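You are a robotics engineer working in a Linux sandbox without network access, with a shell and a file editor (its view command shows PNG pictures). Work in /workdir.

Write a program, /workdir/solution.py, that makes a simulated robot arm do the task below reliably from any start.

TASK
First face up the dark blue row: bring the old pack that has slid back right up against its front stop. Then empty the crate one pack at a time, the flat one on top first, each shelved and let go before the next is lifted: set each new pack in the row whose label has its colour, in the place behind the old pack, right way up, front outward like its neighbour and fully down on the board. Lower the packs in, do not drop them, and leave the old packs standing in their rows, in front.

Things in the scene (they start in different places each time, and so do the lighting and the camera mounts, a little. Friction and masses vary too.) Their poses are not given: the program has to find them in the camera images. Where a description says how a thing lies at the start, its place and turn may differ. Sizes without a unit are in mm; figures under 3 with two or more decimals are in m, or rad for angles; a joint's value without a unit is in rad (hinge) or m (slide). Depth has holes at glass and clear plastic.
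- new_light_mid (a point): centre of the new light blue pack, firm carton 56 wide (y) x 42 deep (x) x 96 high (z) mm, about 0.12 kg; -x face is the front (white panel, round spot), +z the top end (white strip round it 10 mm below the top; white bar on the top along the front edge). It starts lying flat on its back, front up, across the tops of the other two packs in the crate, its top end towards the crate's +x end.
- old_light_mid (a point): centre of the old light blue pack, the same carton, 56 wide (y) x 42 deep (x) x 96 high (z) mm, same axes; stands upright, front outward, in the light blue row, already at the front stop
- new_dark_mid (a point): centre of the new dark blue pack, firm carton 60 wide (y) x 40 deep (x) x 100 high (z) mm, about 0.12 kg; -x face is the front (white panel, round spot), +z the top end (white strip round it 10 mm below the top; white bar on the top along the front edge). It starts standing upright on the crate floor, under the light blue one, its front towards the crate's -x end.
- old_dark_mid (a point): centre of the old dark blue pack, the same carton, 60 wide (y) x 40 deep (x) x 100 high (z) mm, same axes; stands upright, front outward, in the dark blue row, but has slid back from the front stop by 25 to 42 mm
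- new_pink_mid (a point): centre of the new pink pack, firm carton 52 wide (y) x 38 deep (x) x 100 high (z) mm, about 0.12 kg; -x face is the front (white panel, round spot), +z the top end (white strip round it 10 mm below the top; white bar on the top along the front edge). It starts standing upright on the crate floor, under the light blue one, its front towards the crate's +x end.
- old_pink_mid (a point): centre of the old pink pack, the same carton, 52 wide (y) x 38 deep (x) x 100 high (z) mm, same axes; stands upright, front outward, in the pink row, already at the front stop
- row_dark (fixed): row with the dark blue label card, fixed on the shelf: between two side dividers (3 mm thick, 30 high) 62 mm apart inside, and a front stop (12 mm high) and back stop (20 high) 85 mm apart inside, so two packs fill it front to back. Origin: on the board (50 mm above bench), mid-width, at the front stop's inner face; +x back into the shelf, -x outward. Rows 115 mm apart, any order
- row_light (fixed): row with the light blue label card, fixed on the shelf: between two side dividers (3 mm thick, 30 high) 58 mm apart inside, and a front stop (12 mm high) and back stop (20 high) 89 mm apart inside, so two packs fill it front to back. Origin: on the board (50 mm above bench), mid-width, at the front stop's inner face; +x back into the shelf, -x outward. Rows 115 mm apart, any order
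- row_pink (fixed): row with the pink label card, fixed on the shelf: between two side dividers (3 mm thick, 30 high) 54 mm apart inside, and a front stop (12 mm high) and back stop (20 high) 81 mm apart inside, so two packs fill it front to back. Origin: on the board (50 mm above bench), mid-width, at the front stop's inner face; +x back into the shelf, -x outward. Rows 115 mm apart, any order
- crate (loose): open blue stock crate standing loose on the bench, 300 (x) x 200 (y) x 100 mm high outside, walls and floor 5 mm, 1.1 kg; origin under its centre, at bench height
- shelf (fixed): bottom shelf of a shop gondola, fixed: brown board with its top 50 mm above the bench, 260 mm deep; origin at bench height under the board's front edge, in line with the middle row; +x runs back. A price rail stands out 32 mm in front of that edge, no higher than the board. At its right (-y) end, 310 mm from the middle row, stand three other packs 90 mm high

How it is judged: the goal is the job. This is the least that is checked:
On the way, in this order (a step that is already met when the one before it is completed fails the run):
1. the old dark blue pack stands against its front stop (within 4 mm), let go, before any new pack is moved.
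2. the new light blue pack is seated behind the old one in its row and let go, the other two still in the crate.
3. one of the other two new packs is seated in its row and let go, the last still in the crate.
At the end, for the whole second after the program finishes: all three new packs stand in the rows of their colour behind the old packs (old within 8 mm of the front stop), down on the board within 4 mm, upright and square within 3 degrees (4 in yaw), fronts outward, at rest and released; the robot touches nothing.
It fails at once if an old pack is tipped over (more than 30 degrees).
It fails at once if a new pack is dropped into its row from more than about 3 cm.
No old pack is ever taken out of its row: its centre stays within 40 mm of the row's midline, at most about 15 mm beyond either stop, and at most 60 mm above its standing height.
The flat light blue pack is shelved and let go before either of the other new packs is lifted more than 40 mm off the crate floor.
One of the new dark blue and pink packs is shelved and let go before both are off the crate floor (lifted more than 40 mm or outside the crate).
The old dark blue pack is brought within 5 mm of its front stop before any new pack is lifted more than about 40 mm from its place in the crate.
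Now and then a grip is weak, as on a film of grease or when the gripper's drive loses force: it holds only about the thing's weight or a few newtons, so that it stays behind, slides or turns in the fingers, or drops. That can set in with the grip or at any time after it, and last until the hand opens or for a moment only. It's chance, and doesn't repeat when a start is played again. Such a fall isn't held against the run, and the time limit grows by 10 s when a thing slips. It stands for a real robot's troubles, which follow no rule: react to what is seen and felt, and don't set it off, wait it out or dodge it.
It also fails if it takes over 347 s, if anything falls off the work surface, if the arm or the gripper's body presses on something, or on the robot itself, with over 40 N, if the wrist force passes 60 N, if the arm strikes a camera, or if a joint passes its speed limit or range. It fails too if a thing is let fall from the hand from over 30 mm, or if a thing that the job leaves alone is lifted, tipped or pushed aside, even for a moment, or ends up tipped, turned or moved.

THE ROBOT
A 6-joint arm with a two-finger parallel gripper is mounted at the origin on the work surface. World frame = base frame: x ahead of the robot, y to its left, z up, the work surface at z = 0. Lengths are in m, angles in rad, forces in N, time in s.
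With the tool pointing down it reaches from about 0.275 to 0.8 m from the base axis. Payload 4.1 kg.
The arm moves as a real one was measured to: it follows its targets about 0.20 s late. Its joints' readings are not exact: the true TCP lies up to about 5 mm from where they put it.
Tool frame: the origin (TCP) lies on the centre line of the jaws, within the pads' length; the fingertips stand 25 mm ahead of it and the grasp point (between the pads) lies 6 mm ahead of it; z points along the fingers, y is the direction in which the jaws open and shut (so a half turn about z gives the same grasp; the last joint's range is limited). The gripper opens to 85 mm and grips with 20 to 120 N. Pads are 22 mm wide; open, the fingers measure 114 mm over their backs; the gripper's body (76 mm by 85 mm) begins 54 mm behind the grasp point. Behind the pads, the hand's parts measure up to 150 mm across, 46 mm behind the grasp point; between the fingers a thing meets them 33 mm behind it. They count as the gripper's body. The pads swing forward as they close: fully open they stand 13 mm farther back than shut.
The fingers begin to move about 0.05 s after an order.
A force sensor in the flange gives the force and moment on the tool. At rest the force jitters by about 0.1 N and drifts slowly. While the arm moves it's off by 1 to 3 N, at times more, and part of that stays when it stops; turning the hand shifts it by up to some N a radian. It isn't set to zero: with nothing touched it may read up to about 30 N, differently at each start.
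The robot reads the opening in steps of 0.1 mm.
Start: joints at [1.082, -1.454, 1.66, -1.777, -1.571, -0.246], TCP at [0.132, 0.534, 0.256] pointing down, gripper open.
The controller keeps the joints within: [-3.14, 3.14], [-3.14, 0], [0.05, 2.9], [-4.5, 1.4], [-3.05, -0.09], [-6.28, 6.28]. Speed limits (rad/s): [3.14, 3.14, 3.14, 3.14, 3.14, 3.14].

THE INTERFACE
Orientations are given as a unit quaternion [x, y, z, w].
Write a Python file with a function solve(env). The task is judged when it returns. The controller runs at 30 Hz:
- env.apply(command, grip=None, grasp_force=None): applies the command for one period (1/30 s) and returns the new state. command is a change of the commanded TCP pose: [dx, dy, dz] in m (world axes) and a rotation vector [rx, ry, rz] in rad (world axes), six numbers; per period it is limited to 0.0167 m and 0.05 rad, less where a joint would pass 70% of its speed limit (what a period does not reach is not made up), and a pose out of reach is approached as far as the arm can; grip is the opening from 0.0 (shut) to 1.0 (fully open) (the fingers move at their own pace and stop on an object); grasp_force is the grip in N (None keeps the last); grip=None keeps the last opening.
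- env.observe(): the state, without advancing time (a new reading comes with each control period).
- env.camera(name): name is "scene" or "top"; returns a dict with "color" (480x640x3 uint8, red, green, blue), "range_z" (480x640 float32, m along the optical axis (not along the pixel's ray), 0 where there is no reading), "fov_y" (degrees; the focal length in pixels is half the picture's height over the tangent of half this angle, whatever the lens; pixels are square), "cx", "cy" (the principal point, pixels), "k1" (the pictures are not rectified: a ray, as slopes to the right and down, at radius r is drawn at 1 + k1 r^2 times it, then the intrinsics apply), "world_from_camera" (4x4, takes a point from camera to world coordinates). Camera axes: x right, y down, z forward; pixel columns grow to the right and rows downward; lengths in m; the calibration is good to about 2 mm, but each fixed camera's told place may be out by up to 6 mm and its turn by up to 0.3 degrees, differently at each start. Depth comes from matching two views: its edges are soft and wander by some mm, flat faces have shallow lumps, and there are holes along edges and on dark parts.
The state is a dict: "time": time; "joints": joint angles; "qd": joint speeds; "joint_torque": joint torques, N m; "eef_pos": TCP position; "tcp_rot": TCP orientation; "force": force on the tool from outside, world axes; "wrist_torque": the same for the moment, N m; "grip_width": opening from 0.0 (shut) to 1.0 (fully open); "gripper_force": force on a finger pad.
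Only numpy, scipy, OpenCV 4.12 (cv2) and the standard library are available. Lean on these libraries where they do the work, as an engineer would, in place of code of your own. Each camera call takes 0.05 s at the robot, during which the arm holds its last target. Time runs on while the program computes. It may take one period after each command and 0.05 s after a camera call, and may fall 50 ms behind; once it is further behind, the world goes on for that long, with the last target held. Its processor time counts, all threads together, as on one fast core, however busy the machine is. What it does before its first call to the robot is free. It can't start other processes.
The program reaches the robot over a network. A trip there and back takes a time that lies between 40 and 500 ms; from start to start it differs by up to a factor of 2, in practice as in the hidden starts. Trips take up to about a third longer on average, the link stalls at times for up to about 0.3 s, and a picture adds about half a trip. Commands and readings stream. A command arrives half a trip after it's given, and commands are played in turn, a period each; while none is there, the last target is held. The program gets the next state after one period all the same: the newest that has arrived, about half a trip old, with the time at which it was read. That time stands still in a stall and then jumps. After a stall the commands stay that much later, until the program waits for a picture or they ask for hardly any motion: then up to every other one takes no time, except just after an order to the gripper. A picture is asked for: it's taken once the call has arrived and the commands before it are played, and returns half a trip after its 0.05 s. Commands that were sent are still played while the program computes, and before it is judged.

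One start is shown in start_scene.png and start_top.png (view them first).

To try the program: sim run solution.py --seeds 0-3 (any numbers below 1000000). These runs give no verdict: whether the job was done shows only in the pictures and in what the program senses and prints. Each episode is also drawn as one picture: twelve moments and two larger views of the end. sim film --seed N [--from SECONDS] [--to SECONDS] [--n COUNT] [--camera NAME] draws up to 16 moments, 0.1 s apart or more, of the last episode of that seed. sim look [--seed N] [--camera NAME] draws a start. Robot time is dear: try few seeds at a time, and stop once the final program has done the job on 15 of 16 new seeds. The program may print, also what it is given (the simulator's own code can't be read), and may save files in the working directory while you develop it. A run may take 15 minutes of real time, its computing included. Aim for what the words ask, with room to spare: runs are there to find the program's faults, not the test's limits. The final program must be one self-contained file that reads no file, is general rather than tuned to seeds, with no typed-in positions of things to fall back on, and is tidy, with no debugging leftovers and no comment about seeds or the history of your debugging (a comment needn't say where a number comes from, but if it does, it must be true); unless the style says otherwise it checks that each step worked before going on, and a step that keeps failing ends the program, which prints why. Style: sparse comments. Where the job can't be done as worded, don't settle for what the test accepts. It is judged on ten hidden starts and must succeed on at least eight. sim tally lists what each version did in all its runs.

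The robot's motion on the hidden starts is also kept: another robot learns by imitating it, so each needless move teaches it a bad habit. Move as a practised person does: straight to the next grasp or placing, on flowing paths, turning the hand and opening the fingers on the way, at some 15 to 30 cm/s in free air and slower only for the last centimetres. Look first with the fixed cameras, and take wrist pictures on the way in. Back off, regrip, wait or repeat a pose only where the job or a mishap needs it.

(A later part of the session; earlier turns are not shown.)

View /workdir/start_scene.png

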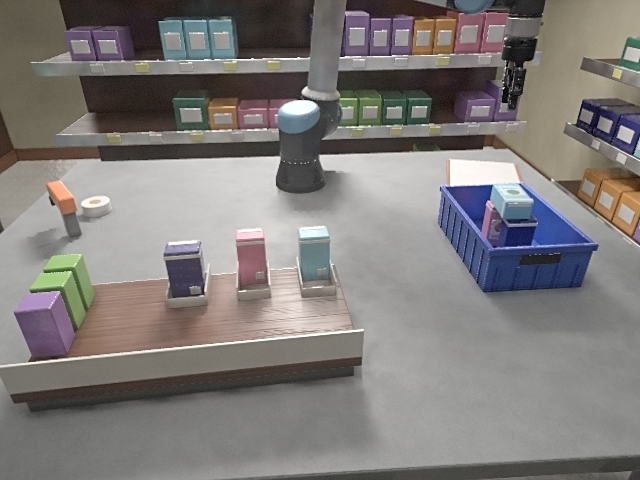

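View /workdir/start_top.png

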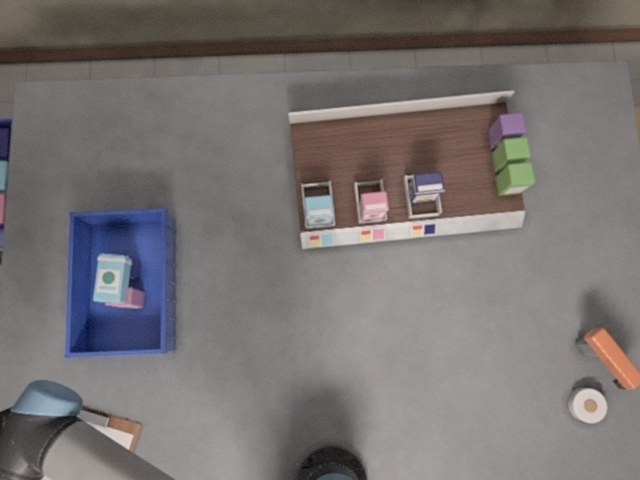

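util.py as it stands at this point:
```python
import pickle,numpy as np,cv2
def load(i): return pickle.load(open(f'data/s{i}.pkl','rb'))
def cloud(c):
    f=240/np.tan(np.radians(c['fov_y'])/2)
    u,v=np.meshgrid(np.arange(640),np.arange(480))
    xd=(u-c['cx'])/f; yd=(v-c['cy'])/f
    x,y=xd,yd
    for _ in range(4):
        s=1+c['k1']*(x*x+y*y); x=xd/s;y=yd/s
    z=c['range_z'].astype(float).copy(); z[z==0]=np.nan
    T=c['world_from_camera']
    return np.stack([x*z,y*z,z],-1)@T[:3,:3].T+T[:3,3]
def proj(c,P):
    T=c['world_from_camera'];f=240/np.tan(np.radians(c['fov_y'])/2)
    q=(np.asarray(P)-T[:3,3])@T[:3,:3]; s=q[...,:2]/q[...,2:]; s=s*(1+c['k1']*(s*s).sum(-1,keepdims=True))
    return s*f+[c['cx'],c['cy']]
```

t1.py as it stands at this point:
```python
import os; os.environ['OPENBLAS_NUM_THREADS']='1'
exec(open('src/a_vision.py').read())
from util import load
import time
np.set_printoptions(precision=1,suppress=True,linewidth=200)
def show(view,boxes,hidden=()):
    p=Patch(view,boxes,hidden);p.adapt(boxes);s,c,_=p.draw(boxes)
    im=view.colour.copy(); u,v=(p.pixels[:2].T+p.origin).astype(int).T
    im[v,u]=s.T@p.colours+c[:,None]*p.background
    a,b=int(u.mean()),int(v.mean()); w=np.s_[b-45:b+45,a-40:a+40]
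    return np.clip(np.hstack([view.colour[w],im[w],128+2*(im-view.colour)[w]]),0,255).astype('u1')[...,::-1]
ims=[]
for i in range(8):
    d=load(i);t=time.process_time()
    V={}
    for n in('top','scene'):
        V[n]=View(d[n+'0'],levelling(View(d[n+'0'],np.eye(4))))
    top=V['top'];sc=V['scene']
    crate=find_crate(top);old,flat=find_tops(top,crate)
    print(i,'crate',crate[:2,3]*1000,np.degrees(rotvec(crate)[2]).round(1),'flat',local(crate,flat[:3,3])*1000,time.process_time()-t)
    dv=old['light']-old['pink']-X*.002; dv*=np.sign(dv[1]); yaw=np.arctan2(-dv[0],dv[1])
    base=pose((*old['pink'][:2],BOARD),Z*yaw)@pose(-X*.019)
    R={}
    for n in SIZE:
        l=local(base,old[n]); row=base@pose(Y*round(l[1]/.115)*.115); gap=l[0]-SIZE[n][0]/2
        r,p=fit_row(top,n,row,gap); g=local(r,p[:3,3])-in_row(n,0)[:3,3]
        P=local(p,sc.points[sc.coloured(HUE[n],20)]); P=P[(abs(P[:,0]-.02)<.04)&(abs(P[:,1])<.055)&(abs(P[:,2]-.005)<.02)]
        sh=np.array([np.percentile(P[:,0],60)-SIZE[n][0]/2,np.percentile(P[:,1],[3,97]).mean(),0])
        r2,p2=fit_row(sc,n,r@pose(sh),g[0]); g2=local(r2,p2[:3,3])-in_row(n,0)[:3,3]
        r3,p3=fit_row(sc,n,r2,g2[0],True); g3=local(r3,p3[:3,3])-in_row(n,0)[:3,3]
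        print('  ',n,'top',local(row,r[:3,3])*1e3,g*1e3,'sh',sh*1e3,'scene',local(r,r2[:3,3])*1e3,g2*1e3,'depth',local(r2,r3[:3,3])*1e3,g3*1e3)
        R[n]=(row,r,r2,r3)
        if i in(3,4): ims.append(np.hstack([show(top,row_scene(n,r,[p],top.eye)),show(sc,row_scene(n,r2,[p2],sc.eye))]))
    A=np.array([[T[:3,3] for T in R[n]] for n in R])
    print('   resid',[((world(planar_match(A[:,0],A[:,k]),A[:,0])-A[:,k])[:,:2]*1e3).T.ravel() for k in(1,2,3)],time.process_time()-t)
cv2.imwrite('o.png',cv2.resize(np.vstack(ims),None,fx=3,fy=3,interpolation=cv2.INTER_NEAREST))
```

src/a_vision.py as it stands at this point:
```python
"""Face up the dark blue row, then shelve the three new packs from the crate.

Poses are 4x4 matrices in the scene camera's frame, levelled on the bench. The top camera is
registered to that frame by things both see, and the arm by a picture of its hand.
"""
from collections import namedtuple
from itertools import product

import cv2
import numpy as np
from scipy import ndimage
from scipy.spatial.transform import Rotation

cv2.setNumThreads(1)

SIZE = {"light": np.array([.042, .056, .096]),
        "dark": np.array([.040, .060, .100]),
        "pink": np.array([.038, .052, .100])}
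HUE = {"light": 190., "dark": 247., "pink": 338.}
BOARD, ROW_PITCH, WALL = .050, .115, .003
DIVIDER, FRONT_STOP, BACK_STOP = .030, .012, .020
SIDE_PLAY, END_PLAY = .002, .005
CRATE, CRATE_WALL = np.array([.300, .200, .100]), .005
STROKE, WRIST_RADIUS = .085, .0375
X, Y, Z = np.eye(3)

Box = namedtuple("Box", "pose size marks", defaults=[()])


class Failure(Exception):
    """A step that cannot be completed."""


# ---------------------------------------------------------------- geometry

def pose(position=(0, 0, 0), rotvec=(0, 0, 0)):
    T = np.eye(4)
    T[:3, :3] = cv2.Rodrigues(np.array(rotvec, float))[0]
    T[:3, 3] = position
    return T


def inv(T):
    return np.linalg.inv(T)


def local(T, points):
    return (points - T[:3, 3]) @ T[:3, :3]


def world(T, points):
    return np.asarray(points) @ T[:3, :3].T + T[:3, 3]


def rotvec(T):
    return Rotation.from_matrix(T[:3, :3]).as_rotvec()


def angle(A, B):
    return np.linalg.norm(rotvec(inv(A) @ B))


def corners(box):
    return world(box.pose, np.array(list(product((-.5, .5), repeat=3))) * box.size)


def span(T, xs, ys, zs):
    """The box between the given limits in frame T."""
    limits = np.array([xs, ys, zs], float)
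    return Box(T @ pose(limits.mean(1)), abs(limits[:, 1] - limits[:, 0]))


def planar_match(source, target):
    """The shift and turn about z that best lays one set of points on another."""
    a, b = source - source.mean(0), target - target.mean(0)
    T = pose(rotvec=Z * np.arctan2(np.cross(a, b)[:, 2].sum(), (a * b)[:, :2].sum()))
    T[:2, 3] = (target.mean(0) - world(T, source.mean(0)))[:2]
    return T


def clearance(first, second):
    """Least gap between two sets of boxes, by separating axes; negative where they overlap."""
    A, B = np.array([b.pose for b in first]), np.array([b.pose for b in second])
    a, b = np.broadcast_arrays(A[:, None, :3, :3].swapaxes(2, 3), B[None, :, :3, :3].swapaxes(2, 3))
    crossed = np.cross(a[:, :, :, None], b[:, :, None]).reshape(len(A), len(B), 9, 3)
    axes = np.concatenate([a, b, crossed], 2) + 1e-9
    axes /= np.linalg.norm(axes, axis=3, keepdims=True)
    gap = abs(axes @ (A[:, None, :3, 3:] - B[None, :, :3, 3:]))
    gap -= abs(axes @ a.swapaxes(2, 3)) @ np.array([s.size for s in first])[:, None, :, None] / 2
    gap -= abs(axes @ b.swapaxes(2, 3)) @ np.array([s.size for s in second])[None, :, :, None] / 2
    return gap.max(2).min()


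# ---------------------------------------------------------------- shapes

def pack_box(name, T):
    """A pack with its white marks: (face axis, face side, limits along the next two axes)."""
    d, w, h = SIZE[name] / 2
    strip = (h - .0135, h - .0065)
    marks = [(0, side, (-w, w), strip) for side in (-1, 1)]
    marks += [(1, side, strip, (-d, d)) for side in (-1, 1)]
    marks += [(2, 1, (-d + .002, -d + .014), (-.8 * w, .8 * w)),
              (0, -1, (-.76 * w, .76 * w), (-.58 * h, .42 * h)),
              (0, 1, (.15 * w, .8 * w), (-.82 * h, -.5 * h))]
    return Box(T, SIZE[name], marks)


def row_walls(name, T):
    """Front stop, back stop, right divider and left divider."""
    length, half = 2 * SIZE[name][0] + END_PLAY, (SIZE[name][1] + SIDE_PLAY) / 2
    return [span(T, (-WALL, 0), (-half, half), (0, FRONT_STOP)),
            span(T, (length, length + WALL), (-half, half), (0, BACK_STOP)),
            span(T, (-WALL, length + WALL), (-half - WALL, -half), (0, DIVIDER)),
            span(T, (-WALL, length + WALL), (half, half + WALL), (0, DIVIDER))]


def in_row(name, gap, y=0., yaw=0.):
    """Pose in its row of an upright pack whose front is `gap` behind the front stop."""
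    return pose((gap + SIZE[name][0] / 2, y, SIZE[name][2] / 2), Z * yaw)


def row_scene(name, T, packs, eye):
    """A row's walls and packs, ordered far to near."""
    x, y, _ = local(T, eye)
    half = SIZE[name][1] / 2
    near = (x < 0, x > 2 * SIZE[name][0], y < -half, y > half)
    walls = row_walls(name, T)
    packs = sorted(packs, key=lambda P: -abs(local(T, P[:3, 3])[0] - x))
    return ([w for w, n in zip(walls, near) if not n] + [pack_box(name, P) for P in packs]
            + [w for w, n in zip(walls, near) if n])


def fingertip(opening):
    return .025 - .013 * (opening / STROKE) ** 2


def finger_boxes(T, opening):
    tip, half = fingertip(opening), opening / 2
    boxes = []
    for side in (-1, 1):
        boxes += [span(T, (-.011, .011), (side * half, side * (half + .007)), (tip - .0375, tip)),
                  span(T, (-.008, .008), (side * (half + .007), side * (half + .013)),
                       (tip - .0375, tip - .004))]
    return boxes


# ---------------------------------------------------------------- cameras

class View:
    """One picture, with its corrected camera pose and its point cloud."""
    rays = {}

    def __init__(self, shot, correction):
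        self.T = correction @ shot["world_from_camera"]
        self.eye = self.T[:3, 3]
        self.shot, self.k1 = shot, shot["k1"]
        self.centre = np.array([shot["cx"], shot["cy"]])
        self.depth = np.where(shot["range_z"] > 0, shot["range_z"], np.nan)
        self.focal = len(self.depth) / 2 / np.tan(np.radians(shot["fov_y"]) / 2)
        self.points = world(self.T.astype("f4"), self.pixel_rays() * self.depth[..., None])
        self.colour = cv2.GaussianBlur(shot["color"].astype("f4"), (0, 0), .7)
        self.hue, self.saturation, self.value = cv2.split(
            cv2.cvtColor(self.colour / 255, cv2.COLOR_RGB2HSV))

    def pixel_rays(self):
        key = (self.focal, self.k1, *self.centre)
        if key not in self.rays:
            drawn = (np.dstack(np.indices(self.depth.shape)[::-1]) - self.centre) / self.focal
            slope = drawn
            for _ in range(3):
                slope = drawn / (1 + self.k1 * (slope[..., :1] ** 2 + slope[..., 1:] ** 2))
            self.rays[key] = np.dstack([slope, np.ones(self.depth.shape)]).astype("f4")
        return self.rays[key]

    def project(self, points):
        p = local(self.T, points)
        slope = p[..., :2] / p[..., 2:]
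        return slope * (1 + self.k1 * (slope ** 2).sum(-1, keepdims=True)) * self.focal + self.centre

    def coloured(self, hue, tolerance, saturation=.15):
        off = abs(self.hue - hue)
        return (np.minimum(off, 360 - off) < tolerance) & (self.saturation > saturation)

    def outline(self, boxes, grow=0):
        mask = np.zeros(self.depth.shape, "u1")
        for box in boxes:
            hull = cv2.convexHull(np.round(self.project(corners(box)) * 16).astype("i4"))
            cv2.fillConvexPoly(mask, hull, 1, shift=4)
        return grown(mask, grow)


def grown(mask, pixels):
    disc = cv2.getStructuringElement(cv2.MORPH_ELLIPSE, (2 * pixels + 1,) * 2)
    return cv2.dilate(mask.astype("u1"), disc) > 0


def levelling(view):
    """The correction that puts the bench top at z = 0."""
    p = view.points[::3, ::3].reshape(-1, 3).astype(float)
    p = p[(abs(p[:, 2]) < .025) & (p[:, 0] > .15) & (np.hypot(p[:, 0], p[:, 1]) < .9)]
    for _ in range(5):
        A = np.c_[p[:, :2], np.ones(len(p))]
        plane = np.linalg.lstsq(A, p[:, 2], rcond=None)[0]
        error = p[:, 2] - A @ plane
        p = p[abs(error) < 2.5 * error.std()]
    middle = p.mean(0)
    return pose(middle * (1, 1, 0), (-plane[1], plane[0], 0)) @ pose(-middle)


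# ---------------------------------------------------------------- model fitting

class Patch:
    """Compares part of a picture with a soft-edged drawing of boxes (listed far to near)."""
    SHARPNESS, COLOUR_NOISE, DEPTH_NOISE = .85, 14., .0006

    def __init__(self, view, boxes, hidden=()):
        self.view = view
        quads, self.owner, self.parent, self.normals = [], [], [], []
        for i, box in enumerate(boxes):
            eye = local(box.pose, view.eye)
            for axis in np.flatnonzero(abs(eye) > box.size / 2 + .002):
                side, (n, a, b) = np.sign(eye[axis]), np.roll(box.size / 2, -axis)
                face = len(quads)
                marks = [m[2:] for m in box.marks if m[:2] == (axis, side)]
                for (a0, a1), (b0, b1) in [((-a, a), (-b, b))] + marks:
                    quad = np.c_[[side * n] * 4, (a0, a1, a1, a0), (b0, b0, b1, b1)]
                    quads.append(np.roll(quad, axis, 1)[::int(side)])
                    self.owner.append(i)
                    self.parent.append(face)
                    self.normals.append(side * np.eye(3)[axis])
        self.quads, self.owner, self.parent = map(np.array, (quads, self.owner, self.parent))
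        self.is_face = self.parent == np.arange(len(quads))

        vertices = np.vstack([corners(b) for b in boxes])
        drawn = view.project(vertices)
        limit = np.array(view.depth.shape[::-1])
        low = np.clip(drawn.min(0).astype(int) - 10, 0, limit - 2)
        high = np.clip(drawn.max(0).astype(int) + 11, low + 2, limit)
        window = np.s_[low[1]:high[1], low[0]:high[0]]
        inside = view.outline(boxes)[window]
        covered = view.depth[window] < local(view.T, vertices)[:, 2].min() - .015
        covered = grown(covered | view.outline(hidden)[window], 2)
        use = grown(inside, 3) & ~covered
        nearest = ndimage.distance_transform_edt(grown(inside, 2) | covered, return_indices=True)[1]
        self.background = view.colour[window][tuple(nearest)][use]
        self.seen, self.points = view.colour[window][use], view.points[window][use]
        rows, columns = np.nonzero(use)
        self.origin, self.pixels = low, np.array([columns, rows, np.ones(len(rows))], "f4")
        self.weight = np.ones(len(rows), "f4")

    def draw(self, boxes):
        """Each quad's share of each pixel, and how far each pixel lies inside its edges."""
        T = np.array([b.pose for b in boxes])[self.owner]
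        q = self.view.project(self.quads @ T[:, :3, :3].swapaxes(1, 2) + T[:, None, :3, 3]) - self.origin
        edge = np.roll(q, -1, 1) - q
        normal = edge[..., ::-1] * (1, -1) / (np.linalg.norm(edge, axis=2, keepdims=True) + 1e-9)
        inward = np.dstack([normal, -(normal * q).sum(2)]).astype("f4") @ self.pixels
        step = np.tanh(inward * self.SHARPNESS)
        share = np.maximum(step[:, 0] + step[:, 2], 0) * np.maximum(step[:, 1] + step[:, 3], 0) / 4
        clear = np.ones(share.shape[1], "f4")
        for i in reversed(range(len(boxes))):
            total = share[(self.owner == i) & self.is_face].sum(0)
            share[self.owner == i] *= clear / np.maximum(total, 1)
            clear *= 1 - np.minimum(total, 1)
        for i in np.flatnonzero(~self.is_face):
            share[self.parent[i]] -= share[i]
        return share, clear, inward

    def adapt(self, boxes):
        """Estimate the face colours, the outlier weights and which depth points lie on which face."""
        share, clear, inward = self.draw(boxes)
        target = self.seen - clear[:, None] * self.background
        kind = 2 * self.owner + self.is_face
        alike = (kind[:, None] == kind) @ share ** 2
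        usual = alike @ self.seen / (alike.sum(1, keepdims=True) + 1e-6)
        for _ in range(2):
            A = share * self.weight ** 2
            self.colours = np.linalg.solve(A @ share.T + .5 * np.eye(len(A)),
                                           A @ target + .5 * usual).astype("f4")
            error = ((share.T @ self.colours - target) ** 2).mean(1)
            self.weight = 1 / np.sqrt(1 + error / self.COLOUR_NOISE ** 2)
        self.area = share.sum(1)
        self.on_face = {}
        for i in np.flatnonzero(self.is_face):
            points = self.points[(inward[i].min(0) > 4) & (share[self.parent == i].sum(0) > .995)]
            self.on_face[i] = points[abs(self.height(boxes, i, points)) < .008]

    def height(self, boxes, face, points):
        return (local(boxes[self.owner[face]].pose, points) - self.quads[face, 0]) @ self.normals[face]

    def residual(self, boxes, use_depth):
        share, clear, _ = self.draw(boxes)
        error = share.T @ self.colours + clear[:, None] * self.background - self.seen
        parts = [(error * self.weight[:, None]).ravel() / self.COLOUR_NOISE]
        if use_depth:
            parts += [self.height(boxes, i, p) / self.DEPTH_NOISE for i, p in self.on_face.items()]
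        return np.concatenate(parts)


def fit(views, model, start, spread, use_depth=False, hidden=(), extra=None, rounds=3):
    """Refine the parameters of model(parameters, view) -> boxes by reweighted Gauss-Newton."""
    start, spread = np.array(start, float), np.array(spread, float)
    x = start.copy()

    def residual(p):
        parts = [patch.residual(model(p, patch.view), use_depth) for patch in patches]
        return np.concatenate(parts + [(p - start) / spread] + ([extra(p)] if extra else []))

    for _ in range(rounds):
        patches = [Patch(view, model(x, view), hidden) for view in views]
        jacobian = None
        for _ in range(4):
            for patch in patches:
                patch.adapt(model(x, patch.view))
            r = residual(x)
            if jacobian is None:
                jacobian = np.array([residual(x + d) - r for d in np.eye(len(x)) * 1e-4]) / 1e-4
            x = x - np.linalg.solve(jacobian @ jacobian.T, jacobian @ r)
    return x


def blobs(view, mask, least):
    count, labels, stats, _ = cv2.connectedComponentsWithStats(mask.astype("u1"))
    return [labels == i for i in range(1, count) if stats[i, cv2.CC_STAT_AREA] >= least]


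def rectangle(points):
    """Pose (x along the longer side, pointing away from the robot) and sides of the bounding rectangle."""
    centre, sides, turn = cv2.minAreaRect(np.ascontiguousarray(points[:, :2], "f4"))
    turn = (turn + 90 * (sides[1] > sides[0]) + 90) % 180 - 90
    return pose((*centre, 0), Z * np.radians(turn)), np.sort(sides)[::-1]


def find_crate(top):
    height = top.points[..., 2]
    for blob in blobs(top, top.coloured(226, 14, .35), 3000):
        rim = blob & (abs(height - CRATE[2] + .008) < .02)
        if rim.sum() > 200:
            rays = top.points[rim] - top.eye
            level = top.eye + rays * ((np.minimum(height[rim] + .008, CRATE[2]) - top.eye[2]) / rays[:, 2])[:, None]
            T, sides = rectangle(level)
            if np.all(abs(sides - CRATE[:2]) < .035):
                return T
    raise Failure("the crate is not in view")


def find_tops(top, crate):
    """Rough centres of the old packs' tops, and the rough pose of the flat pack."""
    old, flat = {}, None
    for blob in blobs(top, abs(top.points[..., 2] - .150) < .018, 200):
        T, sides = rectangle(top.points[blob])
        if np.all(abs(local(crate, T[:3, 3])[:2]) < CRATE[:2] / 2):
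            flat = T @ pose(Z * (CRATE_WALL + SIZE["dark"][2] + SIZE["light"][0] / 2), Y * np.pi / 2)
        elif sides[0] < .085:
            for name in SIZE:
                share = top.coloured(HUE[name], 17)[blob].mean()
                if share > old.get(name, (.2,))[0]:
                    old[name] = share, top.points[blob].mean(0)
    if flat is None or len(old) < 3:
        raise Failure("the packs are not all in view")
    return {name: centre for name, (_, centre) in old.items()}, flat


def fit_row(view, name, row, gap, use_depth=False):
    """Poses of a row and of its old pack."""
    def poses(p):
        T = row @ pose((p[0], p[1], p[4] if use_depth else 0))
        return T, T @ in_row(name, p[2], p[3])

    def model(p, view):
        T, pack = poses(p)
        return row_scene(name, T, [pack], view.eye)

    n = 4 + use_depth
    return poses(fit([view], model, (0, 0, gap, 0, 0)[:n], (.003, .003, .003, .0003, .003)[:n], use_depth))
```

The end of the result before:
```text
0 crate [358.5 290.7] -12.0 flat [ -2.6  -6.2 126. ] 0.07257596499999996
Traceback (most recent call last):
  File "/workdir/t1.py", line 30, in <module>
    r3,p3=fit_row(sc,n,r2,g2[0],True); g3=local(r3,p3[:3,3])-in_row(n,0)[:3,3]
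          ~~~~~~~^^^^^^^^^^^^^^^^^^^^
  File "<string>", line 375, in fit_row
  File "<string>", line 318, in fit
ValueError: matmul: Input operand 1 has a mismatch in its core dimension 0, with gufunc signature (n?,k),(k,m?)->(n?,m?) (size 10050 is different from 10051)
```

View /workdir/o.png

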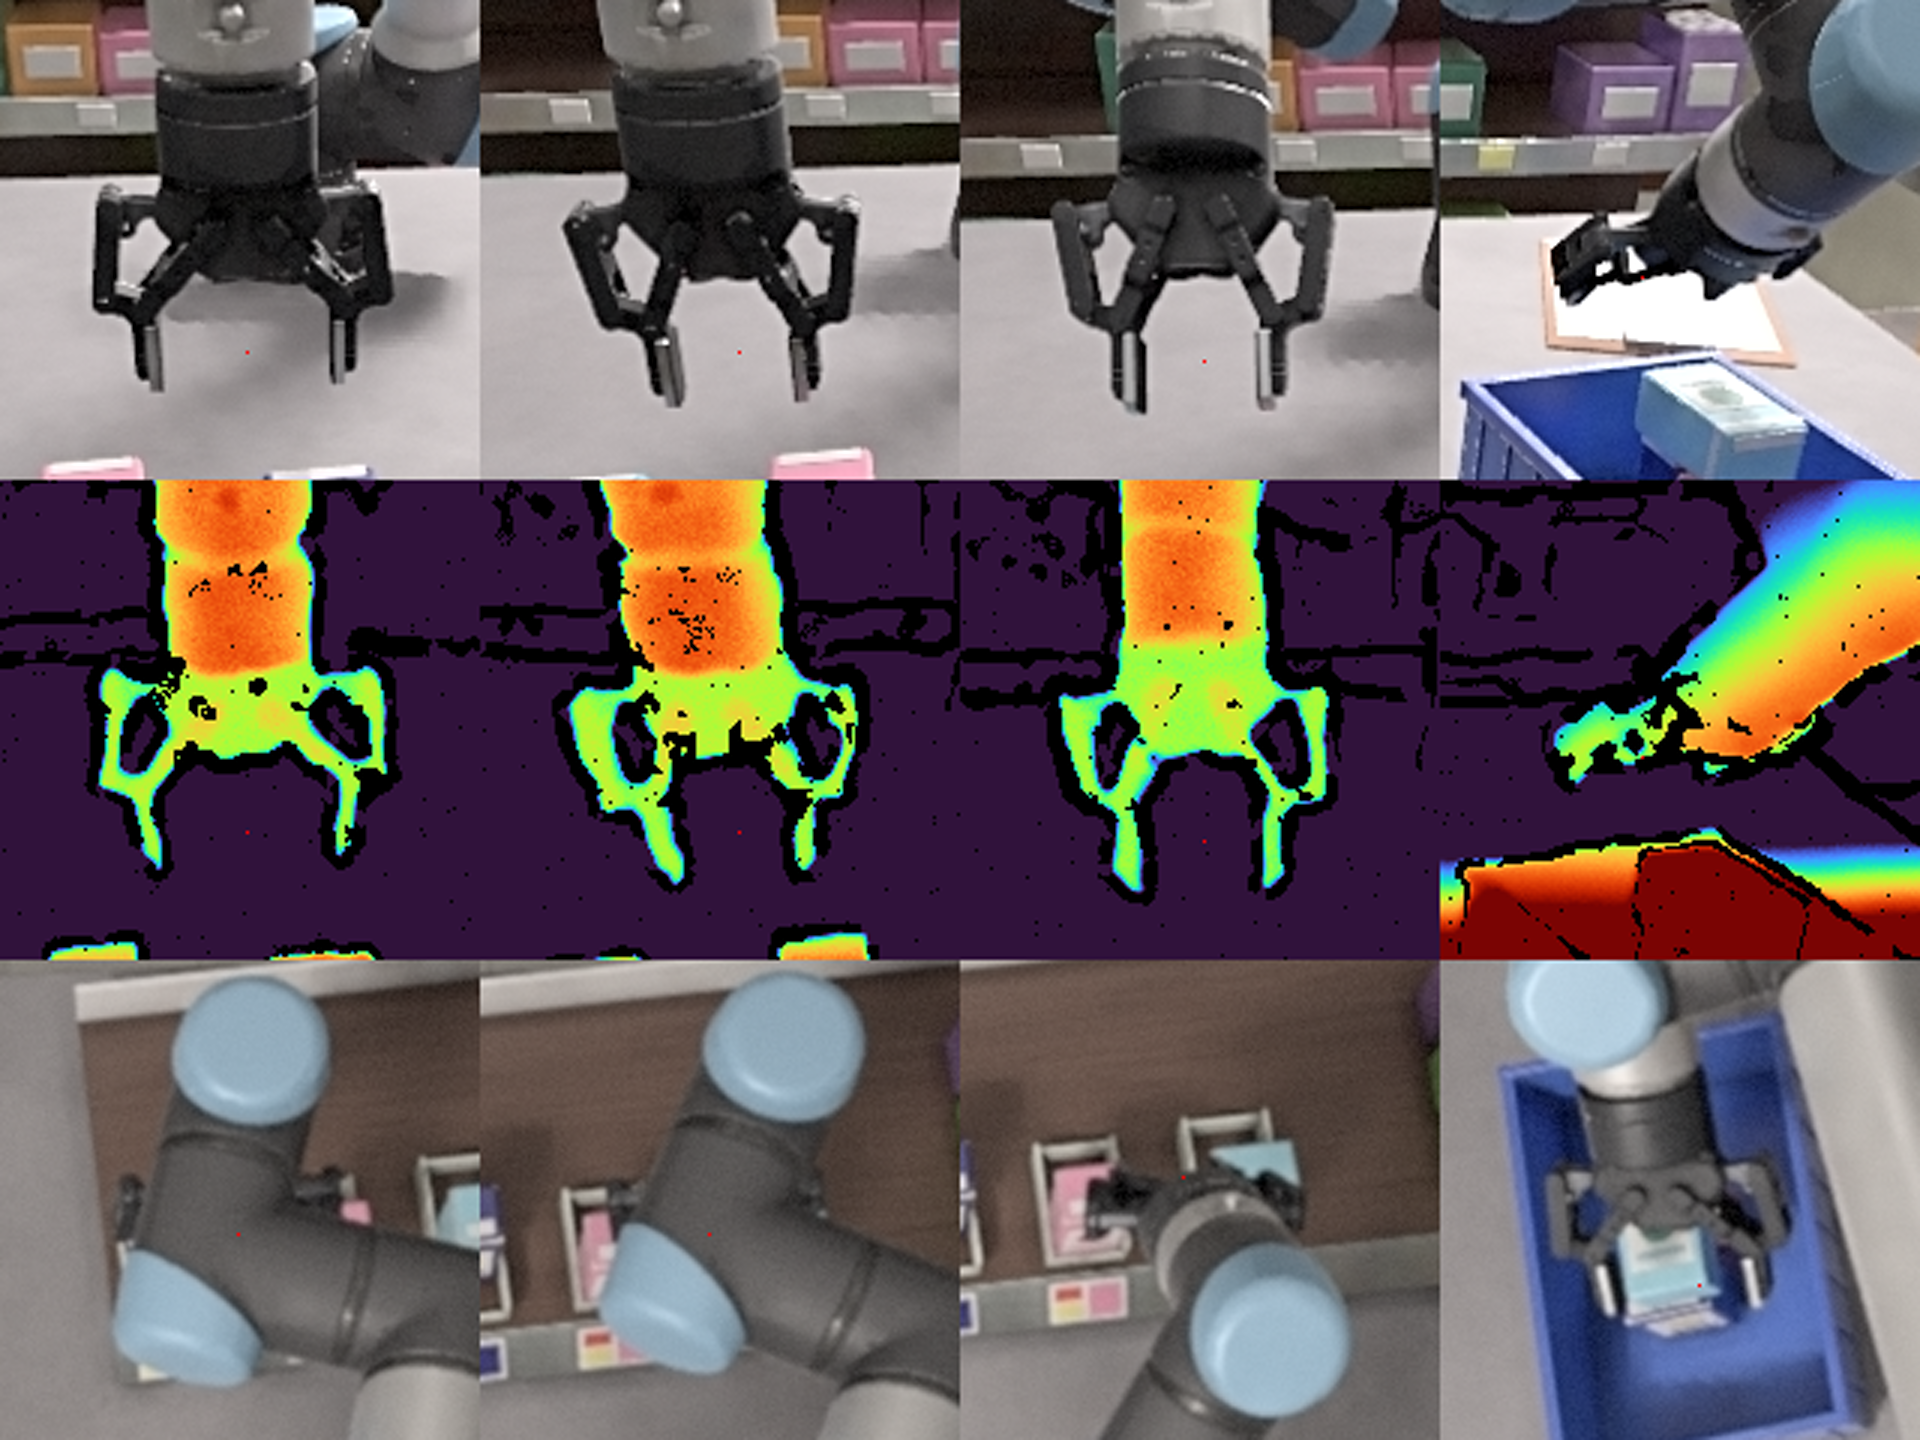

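```bash
cd /workdir; python3 - <<'E'
s=open('src/a_vision.py').read()
a=s.index("        self.area = share.sum(1)"); b=s.index("\n    def height")
blk=s[a:b]; s=s[:a]+s[b:]
s=s.replace('''        self.weight = np.ones(len(rows), "f4")
''','''        self.weight = np.ones(len(rows), "f4")

        share, _, inward = self.draw(boxes)
'''+blk)
s=s.replace('''"""Estimate the face colours, the outlier weights and which depth points lie on which face."""
        share, clear, inward =''','''"""Estimate the face colours and the outlier weights."""
        share, clear, _ =''')
open('src/a_vision.py','w').write(s)
E
python3 t1.py
```

View /workdir/o.png

```text
0 crate [358.5 290.7] -12.0 flat [ -2.6  -6.2 126. ] 0.08363722600000001
   light top [1.6 0.2 0. ] [0.4 1.3 0. ] sh [-4.5 -2.8  0. ] scene [-5.7 -2.7  0. ] [ 1.8 -0.   0. ] depth [ 0.  0. -0.] [ 1.1 -0.1  0. ]
   dark top [ 2.1 -0.1  0. ] [33.6  0.6  0. ] sh [-6.1 -0.1  0. ] scene [-6.6 -1.6  0. ] [32.9  0.1  0. ] depth [-0.3 -0.1  0.1] [34.  -0.1  0. ]
   pink top [ 1.  -0.2  0. ] [-0.3  2.4  0. ] sh [-4.9 -3.7  0. ] scene [-6.5 -2.1  0. ] [1.3 0.  0. ] depth [-1.3  0.1 -0.2] [ 2.4 -0.1  0. ]
   resid [array([ 0.2, -0.5,  0.3, -0.3,  0.1,  0.2]), array([ 0.1, -0.2,  0.1,  0.3, -0.4,  0.1]), array([ 0.2, -0.4,  0.2,  0.3, -0.3,  0. ])] 0.368799025
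1 crate [537.  382.6] 9.8 flat [ -0.3  -5.5 126. ] 0.05167801999999999
   light top [ 1.6 -0.6  0. ] [1.1 1.5 0. ] sh [ 6.9 -9.7  0. ] scene [ 7.1 -8.2  0. ] [ 2.7 -0.2  0. ] depth [-0.7  0.1 -0.8] [ 1.6 -0.5  0. ]
   dark top [1.6 0.6 0. ] [29.  -0.2  0. ] sh [  6.  -10.1   0. ] scene [  6.7 -10.7   0. ] [28.1 -0.2  0. ] depth [-0.7  0.1 -0.7] [28.6 -0.4  0. ]
   pink top [1.3 0.1 0. ] [0.9 0.8 0. ] sh [  7.2 -10.4   0. ] scene [ 7.5 -9.2  0. ] [1.7 0.5 0. ] depth [-0.8 -0.  -0.5] [1.2 0.6 0. ]
   resid [array([-0.1, -0.1,  0.2,  0.6, -0.5, -0.1]), array([ 0.1,  0. , -0.2, -0.6,  0.8, -0.3]), array([ 0.1,  0. , -0.1, -0.6,  0.8, -0.2])] 0.38843816
2 crate [516.4 257.8] 6.2 flat [ -3.7   2.6 126. ] 0.04164152100000007
   light top [ 1.4 -0.5  0. ] [-0.2  1.4  0. ] sh [-11.2   2.5   0. ] scene [-11.    0.6   0. ] [1.7 0.1 0. ] depth [-0.4 -0.5 -0.7] [ 0.3 -0.2  0. ]
   dark top [ 1.4 -0.3  0. ] [36.9 -0.2  0. ] sh [-11.4   2.8   0. ] scene [-9.7  0.5  0. ] [34.5  0.6  0. ] depth [-0.7 -0.6 -0.9] [35.8  0.6  0. ]
   pink top [-0.   0.1  0. ] [3.3 1.  0. ] sh [-10.6   1.5   0. ] scene [-8.2  1.1  0. ] [ 0.7 -0.3  0. ] depth [-0.2 -0.1 -0.4] [ 1.2 -0.3 -0. ]
   resid [array([ 0.3, -0.5,  0.2,  0.2,  0.1, -0.3]), array([ 0.2, -0.4,  0.2,  0.4,  0.3, -0.7]), array([ 0.1, -0.1,  0. ,  0.5,  0.5, -1. ])] 0.355788263
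3 crate [411.7 379.9] 5.1 flat [  1.5   5.3 126. ] 0.04169078199999987
   light top [ 1.  -1.2  0. ] [0.3 2.3 0. ] sh [-1.8  3.2  0. ] scene [-2.3  3.7  0. ] [-0.7 -0.5  0. ] depth [-0.1  0.  -0.4] [ 1.3 -0.2  0. ]
   dark top [-0.7 -0.8  0. ] [35.3  0.   0. ] sh [-0.9  4.7  0. ] scene [-3.3  3.2  0. ] [36.4  0.4  0. ] depth [0.9 0.1 0.3] [36.5  0.1 -0. ]
   pink top [ 1.7 -0.5  0. ] [0.8 1.4 0. ] sh [-1.8  2.1  0. ] scene [-3.   3.6  0. ] [ 0.9 -0.2  0. ] depth [2.  0.3 0.7] [-0.4 -0.2  0. ]
   resid [array([-0.3,  0.2,  0.2,  0.3,  0. , -0.3]), array([-0.9,  0.4,  0.4,  0.1,  0.3, -0.4]), array([ 0.2, -0.1, -0.1,  0.3,  0.3, -0.6])] 0.37085479599999993
4 crate [402.5 267.7] 15.1 flat [ -5.1  -5.  126. ] 0.03900927100000007
   light top [-1.7  1.2  0. ] [2.9 0.3 0. ] sh [5.3 2.8 0. ] scene [6.5 1.2 0. ] [0.4 0.4 0. ] depth [-0.  -0.1  0.1] [ 0.7  0.5 -0. ]
   dark top [-0.1  0.   0. ] [39.8 -0.1  0. ] sh [0.9 3.3 0. ] scene [2.5 1.8 0. ] [37.3  0.   0. ] depth [-1.8  0.1 -1.1] [39.9 -0.3  0. ]
   pink top [-1.5  0.6  0. ] [ 1.  -0.4  0. ] sh [3.8 0.4 0. ] scene [5.3 1.5 0. ] [-0.9  0.2  0. ] depth [-0.8  0.  -0. ] [0.1 0.2 0. ]
   resid [array([-0.3, -0.2,  0.4, -0.6,  0.6, -0. ]), array([ 0. ,  0.1, -0.1, -0.3,  0.3, -0. ]), array([ 0.1,  0.1, -0.2, -0.2,  0.2, -0. ])] 0.3645341400000002
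5 crate [356.2 346.4] 1.0 flat [ -4.8  -0.3 126. ] 0.038868369999999874
   light top [ 2.3 -1.1  0. ] [-0.6  0.1  0. ] sh [ 1.6 -3.5  0. ] scene [ 1.9 -2.7  0. ] [ 1.1 -0.5  0. ] depth [-1.5  0.4 -1.1] [ 0.4 -0.3  0. ]
   dark top [ 2.3 -1.2  0. ] [33.3 -0.4  0. ] sh [ 1.2 -1.1  0. ] scene [ 2.1 -1.6  0. ] [32.2 -0.4  0. ] depth [-1.  -0.2 -0.3] [33.1 -0.5  0. ]
   pink top [ 2.4 -1.8  0. ] [0.5 0.9 0. ] sh [ 3.2 -2.9  0. ] scene [ 2.8 -1.9  0. ] [ 2.  -0.5  0. ] depth [ 0.4  0.2 -0.4] [ 0.8 -0.7  0. ]
   resid [array([-0. , -0. ,  0. , -0.2, -0.2,  0.4]), array([-0.1,  0.1, -0.1,  0.4, -0.7,  0.3]), array([-0.2,  0.4, -0.2,  0.1, -0.4,  0.3])] 0.3033523429999998
6 crate [337.8 360.5] -2.5 flat [ -3.4   4.6 126. ] 0.03879878999999997
   light top [0.8 0.  0. ] [-1.4  1.5  0. ] sh [2.1 1.3 0. ] scene [1.  2.4 0. ] [-1.1  0.4  0. ] depth [-1.4  0.1  0.1] [0.6 0.5 0. ]
   dark top [0.6 0.6 0. ] [28.  -0.1  0. ] sh [0.1 0.9 0. ] scene [1.2 1.5 0. ] [24.8  0.2  0. ] depth [-0.2  0.   0.4] [26.7  0.5  0. ]
   pink top [0.9 1.  0. ] [-0.2 -0.6  0. ] sh [1.2 4.1 0. ] scene [3.  1.6 0. ] [-3.3  0.2  0. ] depth [-1.5 -0.1  0.4] [-0.6 -0.2 -0. ]
   resid [array([-0.1,  0.2, -0.1,  0.5, -0.1, -0.4]), array([-0.4,  0.7, -0.4, -0.1,  0.2, -0.2]), array([ 0. , -0.1,  0. , -0.2,  0.2, -0.1])] 0.30691397500000006
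7 crate [404.8 202.8] -10.6 flat [ -0.    4.1 126. ] 0.03944647900000042
   light top [ 1.9 -1.2  0. ] [0.2 0.7 0. ] sh [-0.5  3.3  0. ] scene [-0.5  3.8  0. ] [0.3 1.3 0. ] depth [-0.8 -0.4 -1.2] [ 1.3  1.5 -0. ]
   dark top [ 1.1 -1.5  0. ] [36.3  0.4  0. ] sh [-2.1  4.2  0. ] scene [-1.4  4.2  0. ] [36.5 -0.2  0. ] depth [ 0.9  0.1 -0.4] [34.7 -1.2  0. ]
   pink top [ 0.6 -1.1  0. ] [1.6 0.7 0. ] sh [0.1 1.6 0. ] scene [0.6 3.1 0. ] [0.3 0.2 0. ] depth [-0.4 -0.  -1. ] [1.8 0.4 0. ]
   resid [array([-0.7,  0.3,  0.3, -0.1,  0.2, -0.2]), array([-0.6,  0.3,  0.3, -0.1, -0.3,  0.4]), array([ 0.1, -0.1, -0. ,  0.2, -0.5,  0.4])] 0.37167575300000033
```

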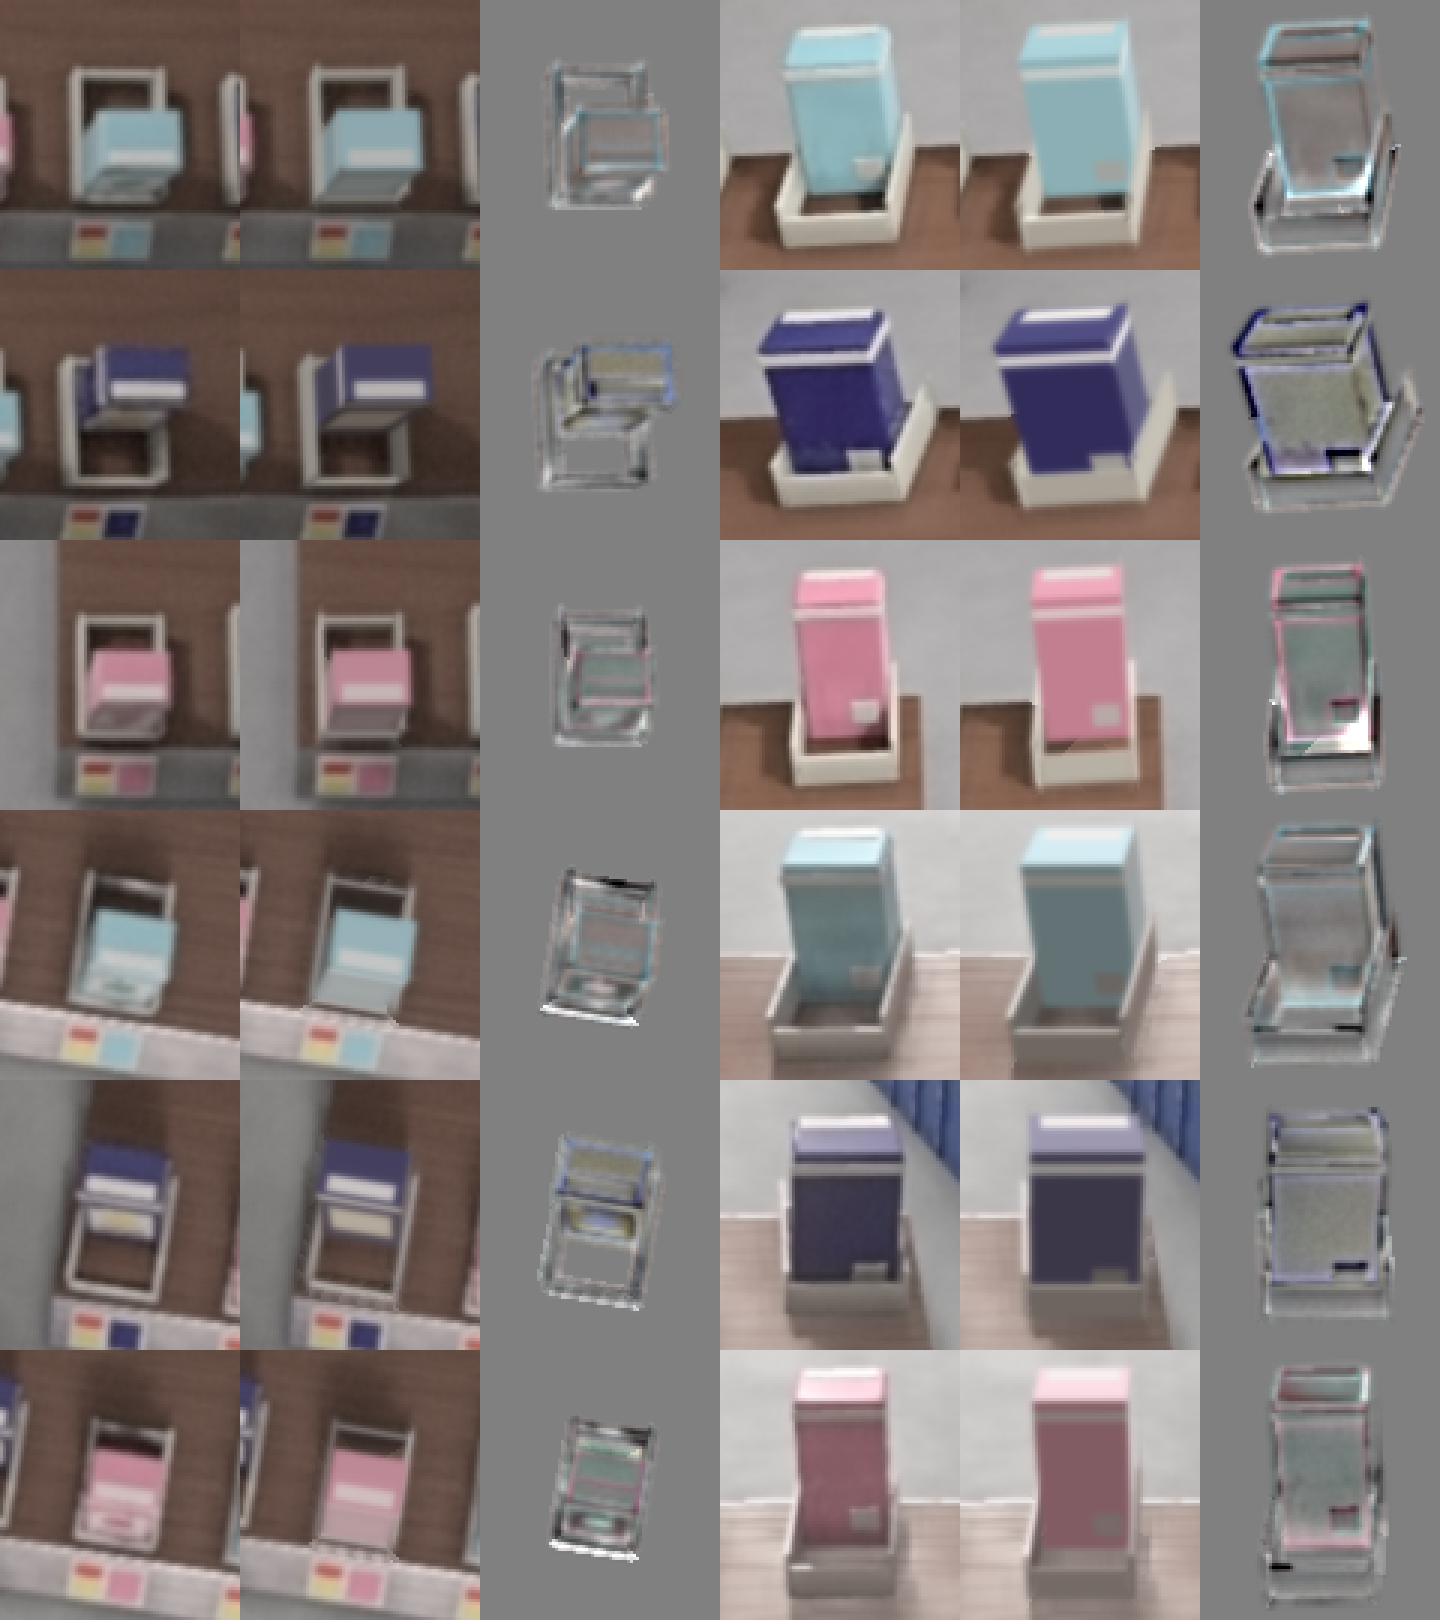

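```bash
cd /workdir; cat > t2.py <<'E'
import os; os.environ['OPENBLAS_NUM_THREADS']='1'
exec(open('src/a_vision.py').read())
from util import load
np.set_printoptions(precision=1,suppress=True,linewidth=200)
K=dict(sx=0,sy=0,sz=0,s0=.0135,s1=.0065,b0=.002,b1=.014,bw=.8,pw=.76,p0=-.58,p1=.42,c0=.15,c1=.8,c2=-.82,c3=-.5,ft=.003,bt=.003,e0=.003,e1=.003,top=.85,scene=.85)
st={k:(.0005 if abs(v)<.02 else .02) for k,v in K.items()}; st['top']=st['scene']=.08
def pack_box(name,T):
    S=SIZE[name]-[K['sx'],K['sy'],K['sz']]; d,w,h=S/2
    strip=(h-K['s0'],h-K['s1'])
    marks = [(0, side, (-w, w), strip) for side in (-1, 1)]+[(1, side, strip, (-d, d)) for side in (-1, 1)]
    marks += [(2, 1, (-d + K['b0'], -d + K['b1']), (-K['bw'] * w, K['bw'] * w)),(0, -1, (-K['pw'] * w, K['pw'] * w), (K['p0'] * h, K['p1'] * h)),(0, 1, (K['c0'] * w, K['c1'] * w), (K['c2'] * h, K['c3'] * h))]
    return Box(T,S,marks)
def row_walls(name, T):
    length, half = 2 * SIZE[name][0] + END_PLAY, (SIZE[name][1] + SIDE_PLAY) / 2
    return [span(T, (-K['ft'], 0), (-half, half), (0, FRONT_STOP)),
            span(T, (length, length + K['bt']), (-half, half), (0, BACK_STOP)),
            span(T, (-K['e0'], length + K['e1']), (-half - WALL, -half), (0, DIVIDER)),
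            span(T, (-K['e0'], length + K['e1']), (half, half + WALL), (0, DIVIDER))]
_rs=row_scene
def row_scene(name,T,packs,eye):
    return [span(T,(-.001,2*SIZE[name][0]+.006),(-SIZE[name][1]/2-.002,SIZE[name][1]/2+.002),(-1e-5,0))]+_rs(name,T,packs,eye)
items=[];flats=[]
for i in range(8):
    d=load(i);V={n:View(d[n+'0'],levelling(View(d[n+'0'],np.eye(4)))) for n in('top','scene')}
    top=V['top'];sc=V['scene']
    crate=find_crate(top);old,flat=find_tops(top,crate)
    flats.append([top,flat])
    dv=old['light']-old['pink']-X*.002; dv*=np.sign(dv[1]); yaw=np.arctan2(-dv[0],dv[1])
    base=pose((*old['pink'][:2],BOARD),Z*yaw)@pose(-X*.019)
    for n in SIZE:
        l=local(base,old[n]); row=base@pose(Y*round(l[1]/.115)*.115); gap=l[0]-SIZE[n][0]/2
        r,p=fit_row(top,n,row,gap)
        P=local(p,sc.points[sc.coloured(HUE[n],20)]); P=P[(abs(P[:,0]-.02)<.04)&(abs(P[:,1])<.055)&(abs(P[:,2]-.005)<.02)]
        sh=np.array([np.percentile(P[:,0],60)-SIZE[n][0]/2,np.percentile(P[:,1],[3,97]).mean(),0])
        items+=[['top',top,n,r,p],['scene',sc,n,r@pose(sh),p@pose(sh)]]
def cost():
    c=0
    for cam,v,B in [(cam,v,row_scene(n,r,[p],v.eye)) for cam,v,n,r,p in items]+[('top',v,[pack_box('light',f)]) for v,f in flats]:
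        Patch.SHARPNESS=K[cam]; pa=Patch(v,B)
        key=(id(v),tuple(B[0].pose[:2,3].round(5)))
        if key not in cache: cache[key]={k:getattr(pa,k) for k in('background','seen','origin','pixels','weight')}
        pa.__dict__.update(cache[key]); pa.adapt(B); c+=-2*np.log(pa.weight).sum()
    return c
for it in range(6):
    for I in items:
        cam,v,n,r,p=I; Patch.SHARPNESS=K[cam]; I[3:]=fit_row(v,n,r,local(r,p[:3,3])[0]-SIZE[n][0]/2,cam=='scene')
    Patch.SHARPNESS=K['top']
    for F in flats:
        f=lambda p:F[1]@pose((0,p[0],p[1]),X*p[2]*20)
        F[1]=f(fit([F[0]],lambda p,v:[pack_box('light',f(p))],[0,0,0],[.004]*3))
    cache={}; c=cost()
    for k in K:
        for sg in(1,-1):
            m=0
            while m<4:
                K[k]+=sg*st[k]; c2=cost()
                if c2<c: c=c2;m+=1
                else: K[k]-=sg*st[k];break
            if m:break
    print(round(c),{k:round(v,4) for k,v in K.items()})
for i in range(8):
    print([ (local(r,p[:3,3])-in_row(n,0)[:3,3])[:2]*1e3 for cam,v,n,r,p in items[6*i:6*i+6]],np.array([r[2,3]*1e3 for cam,v,n,r,p in items[6*i+1:6*i+6:2]]))
    for k in(0,1):
        A=np.array([I[3][:3,3] for I in items[6*i+k:6*i+6:2]]);A=A[np.argsort(A[:,1])];B=np.outer([-1,0,1],Y)*.115
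        print('     ',((world(planar_match(B,A),B)-A)[:,:2]*1e3).T.ravel())
E
time python3 t2.py
```

```text
52412 {'sx': 0.001, 'sy': 0.0015, 'sz': 0.0, 's0': 0.013, 's1': 0.0055, 'b0': 0.0015, 'b1': 0.013, 'bw': 0.86, 'pw': 0.84, 'p0': -0.62, 'p1': 0.46, 'c0': 0.13, 'c1': 0.76, 'c2': -0.74, 'c3': -0.42, 'ft': 0.005, 'bt': 0.003, 'e0': 0.002, 'e1': 0.002, 'top': 0.85, 'scene': 0.93}
50141 {'sx': 0.001, 'sy': 0.002, 'sz': 0.0, 's0': 0.013, 's1': 0.005, 'b0': 0.0015, 'b1': 0.0125, 'bw': 0.86, 'pw': 0.88, 'p0': -0.64, 'p1': 0.46, 'c0': 0.13, 'c1': 0.76, 'c2': -0.72, 'c3': -0.4, 'ft': 0.007, 'bt': 0.0025, 'e0': 0.002, 'e1': 0.002, 'top': 0.77, 'scene': 1.01}
49571 {'sx': 0.001, 'sy': 0.002, 'sz': 0.0005, 's0': 0.0125, 's1': 0.005, 'b0': 0.001, 'b1': 0.0125, 'bw': 0.86, 'pw': 0.88, 'p0': -0.64, 'p1': 0.46, 'c0': 0.13, 'c1': 0.76, 'c2': -0.72, 'c3': -0.4, 'ft': 0.008, 'bt': 0.0025, 'e0': 0.002, 'e1': 0.0015, 'top': 0.77, 'scene': 0.93}
49365 {'sx': 0.001, 'sy': 0.002, 'sz': 0.001, 's0': 0.0125, 's1': 0.0045, 'b0': 0.001, 'b1': 0.012, 'bw': 0.86, 'pw': 0.88, 'p0': -0.64, 'p1': 0.44, 'c0': 0.13, 'c1': 0.76, 'c2': -0.72, 'c3': -0.4, 'ft': 0.0085, 'bt': 0.0025, 'e0': 0.002, 'e1': 0.0015, 'top': 0.77, 'scene': 1.01}
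49326 {'sx': 0.001, 'sy': 0.002, 'sz': 0.0015, 's0': 0.0125, 's1': 0.0045, 'b0': 0.001, 'b1': 0.012, 'bw': 0.86, 'pw': 0.88, 'p0': -0.66, 'p1': 0.44, 'c0': 0.13, 'c1': 0.76, 'c2': -0.74, 'c3': -0.42, 'ft': 0.009, 'bt': 0.0025, 'e0': 0.0025, 'e1': 0.0015, 'top': 0.77, 'scene': 1.01}
49275 {'sx': 0.001, 'sy': 0.002, 'sz': 0.0015, 's0': 0.0125, 's1': 0.0045, 'b0': 0.001, 'b1': 0.012, 'bw': 0.86, 'pw': 0.88, 'p0': -0.66, 'p1': 0.42, 'c0': 0.13, 'c1': 0.76, 'c2': -0.74, 'c3': -0.42, 'ft': 0.009, 'bt': 0.0025, 'e0': 0.0025, 'e1': 0.0015, 'top': 0.77, 'scene': 1.01}
[array([-0.8,  1.4]), array([1.4, 0.6]), array([33.9,  0.6]), array([34.1,  0.2]), array([-0.2,  1.4]), array([2.4, 0.6])] [51.  50.3 50.7]
      [ 0.2 -0.4  0.2  0.2 -0.  -0.1]
      [ 0.2 -0.5  0.2 -0.1 -0.1  0.3]
[array([0.2, 0.8]), array([1.5, 0.1]), array([28.5,  0. ]), array([28.8, -0.6]), array([0.1, 0.6]), array([1.2, 0.3])] [49.9 49.4 50.3]
      [-0.  -0.1  0.1  0.6  0.2 -0.8]
      [ 0.1 -0.1 -0.  -0.7 -0.1  0.8]
[array([0.5, 0.4]), array([0.2, 0.3]), array([36.1, -0.1]), array([35.8,  0.7]), array([0.6, 1.5]), array([ 0.9, -0.9])] [49.7 49.8 50.4]
      [ 0.3 -0.5  0.2  0.1 -0.  -0.1]
      [ 0.1 -0.1 -0.   0.5  0.3 -0.8]
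[array([0.4, 1.3]), array([1.3, 0.4]), array([35. ,  0.8]), array([36.3,  1. ]), array([0. , 0.9]), array([-0.4, -0.2])] [50.4 50.1 51. ]
      [-0.1  0.1 -0.1 -0.1  0.2 -0.1]
      [-0.1  0.3 -0.1  0.3  0.1 -0.4]
[array([-0.,  0.]), array([ 0.6, -0.5]), array([40.6, -0.2]), array([39.9,  0.2]), array([-0.2,  0.2]), array([-0.1, -0.8])] [50.6 49.8 50.7]
      [-0.1  0.1  0.  -0.4 -0.2  0.6]
      [ 0.1 -0.3  0.1 -0.2 -0.1  0.3]
[array([-0.9,  0.5]), array([ 0.9, -0.5]), array([33.3, -0.3]), array([33.6, -0.5]), array([-0.1,  0.4]), array([2., 0.])] [50.3 49.9 50.9]
      [ 0.  -0.  -0.   0.6 -0.2 -0.4]
      [-0.1  0.1 -0.1  0.2 -0.4  0.2]
[array([-1.6,  0.6]), array([1.9, 0. ]), array([28.6, -0. ]), array([26.9,  0.3]), array([-1., -1.]), array([-0.2,  0.1])] [51.2 50.6 51.1]
      [-0.3  0.6 -0.3  0.5 -0.  -0.5]
      [ 0.3 -0.5  0.3 -0.2  0.2 -0.1]
[array([1. , 0.8]), array([1.1, 1.1]), array([35.2,  1. ]), array([35., -0.]), array([1.5, 1.3]), array([1.9, 0.6])] [49.7 49.6 49.5]
      [-0.1  0.3 -0.1  0.3  0.1 -0.4]
      [ 0.  -0.   0.  -0.4  0.1  0.4]

real	1m5.108s
user	1m4.584s
sys	0m0.281s
```

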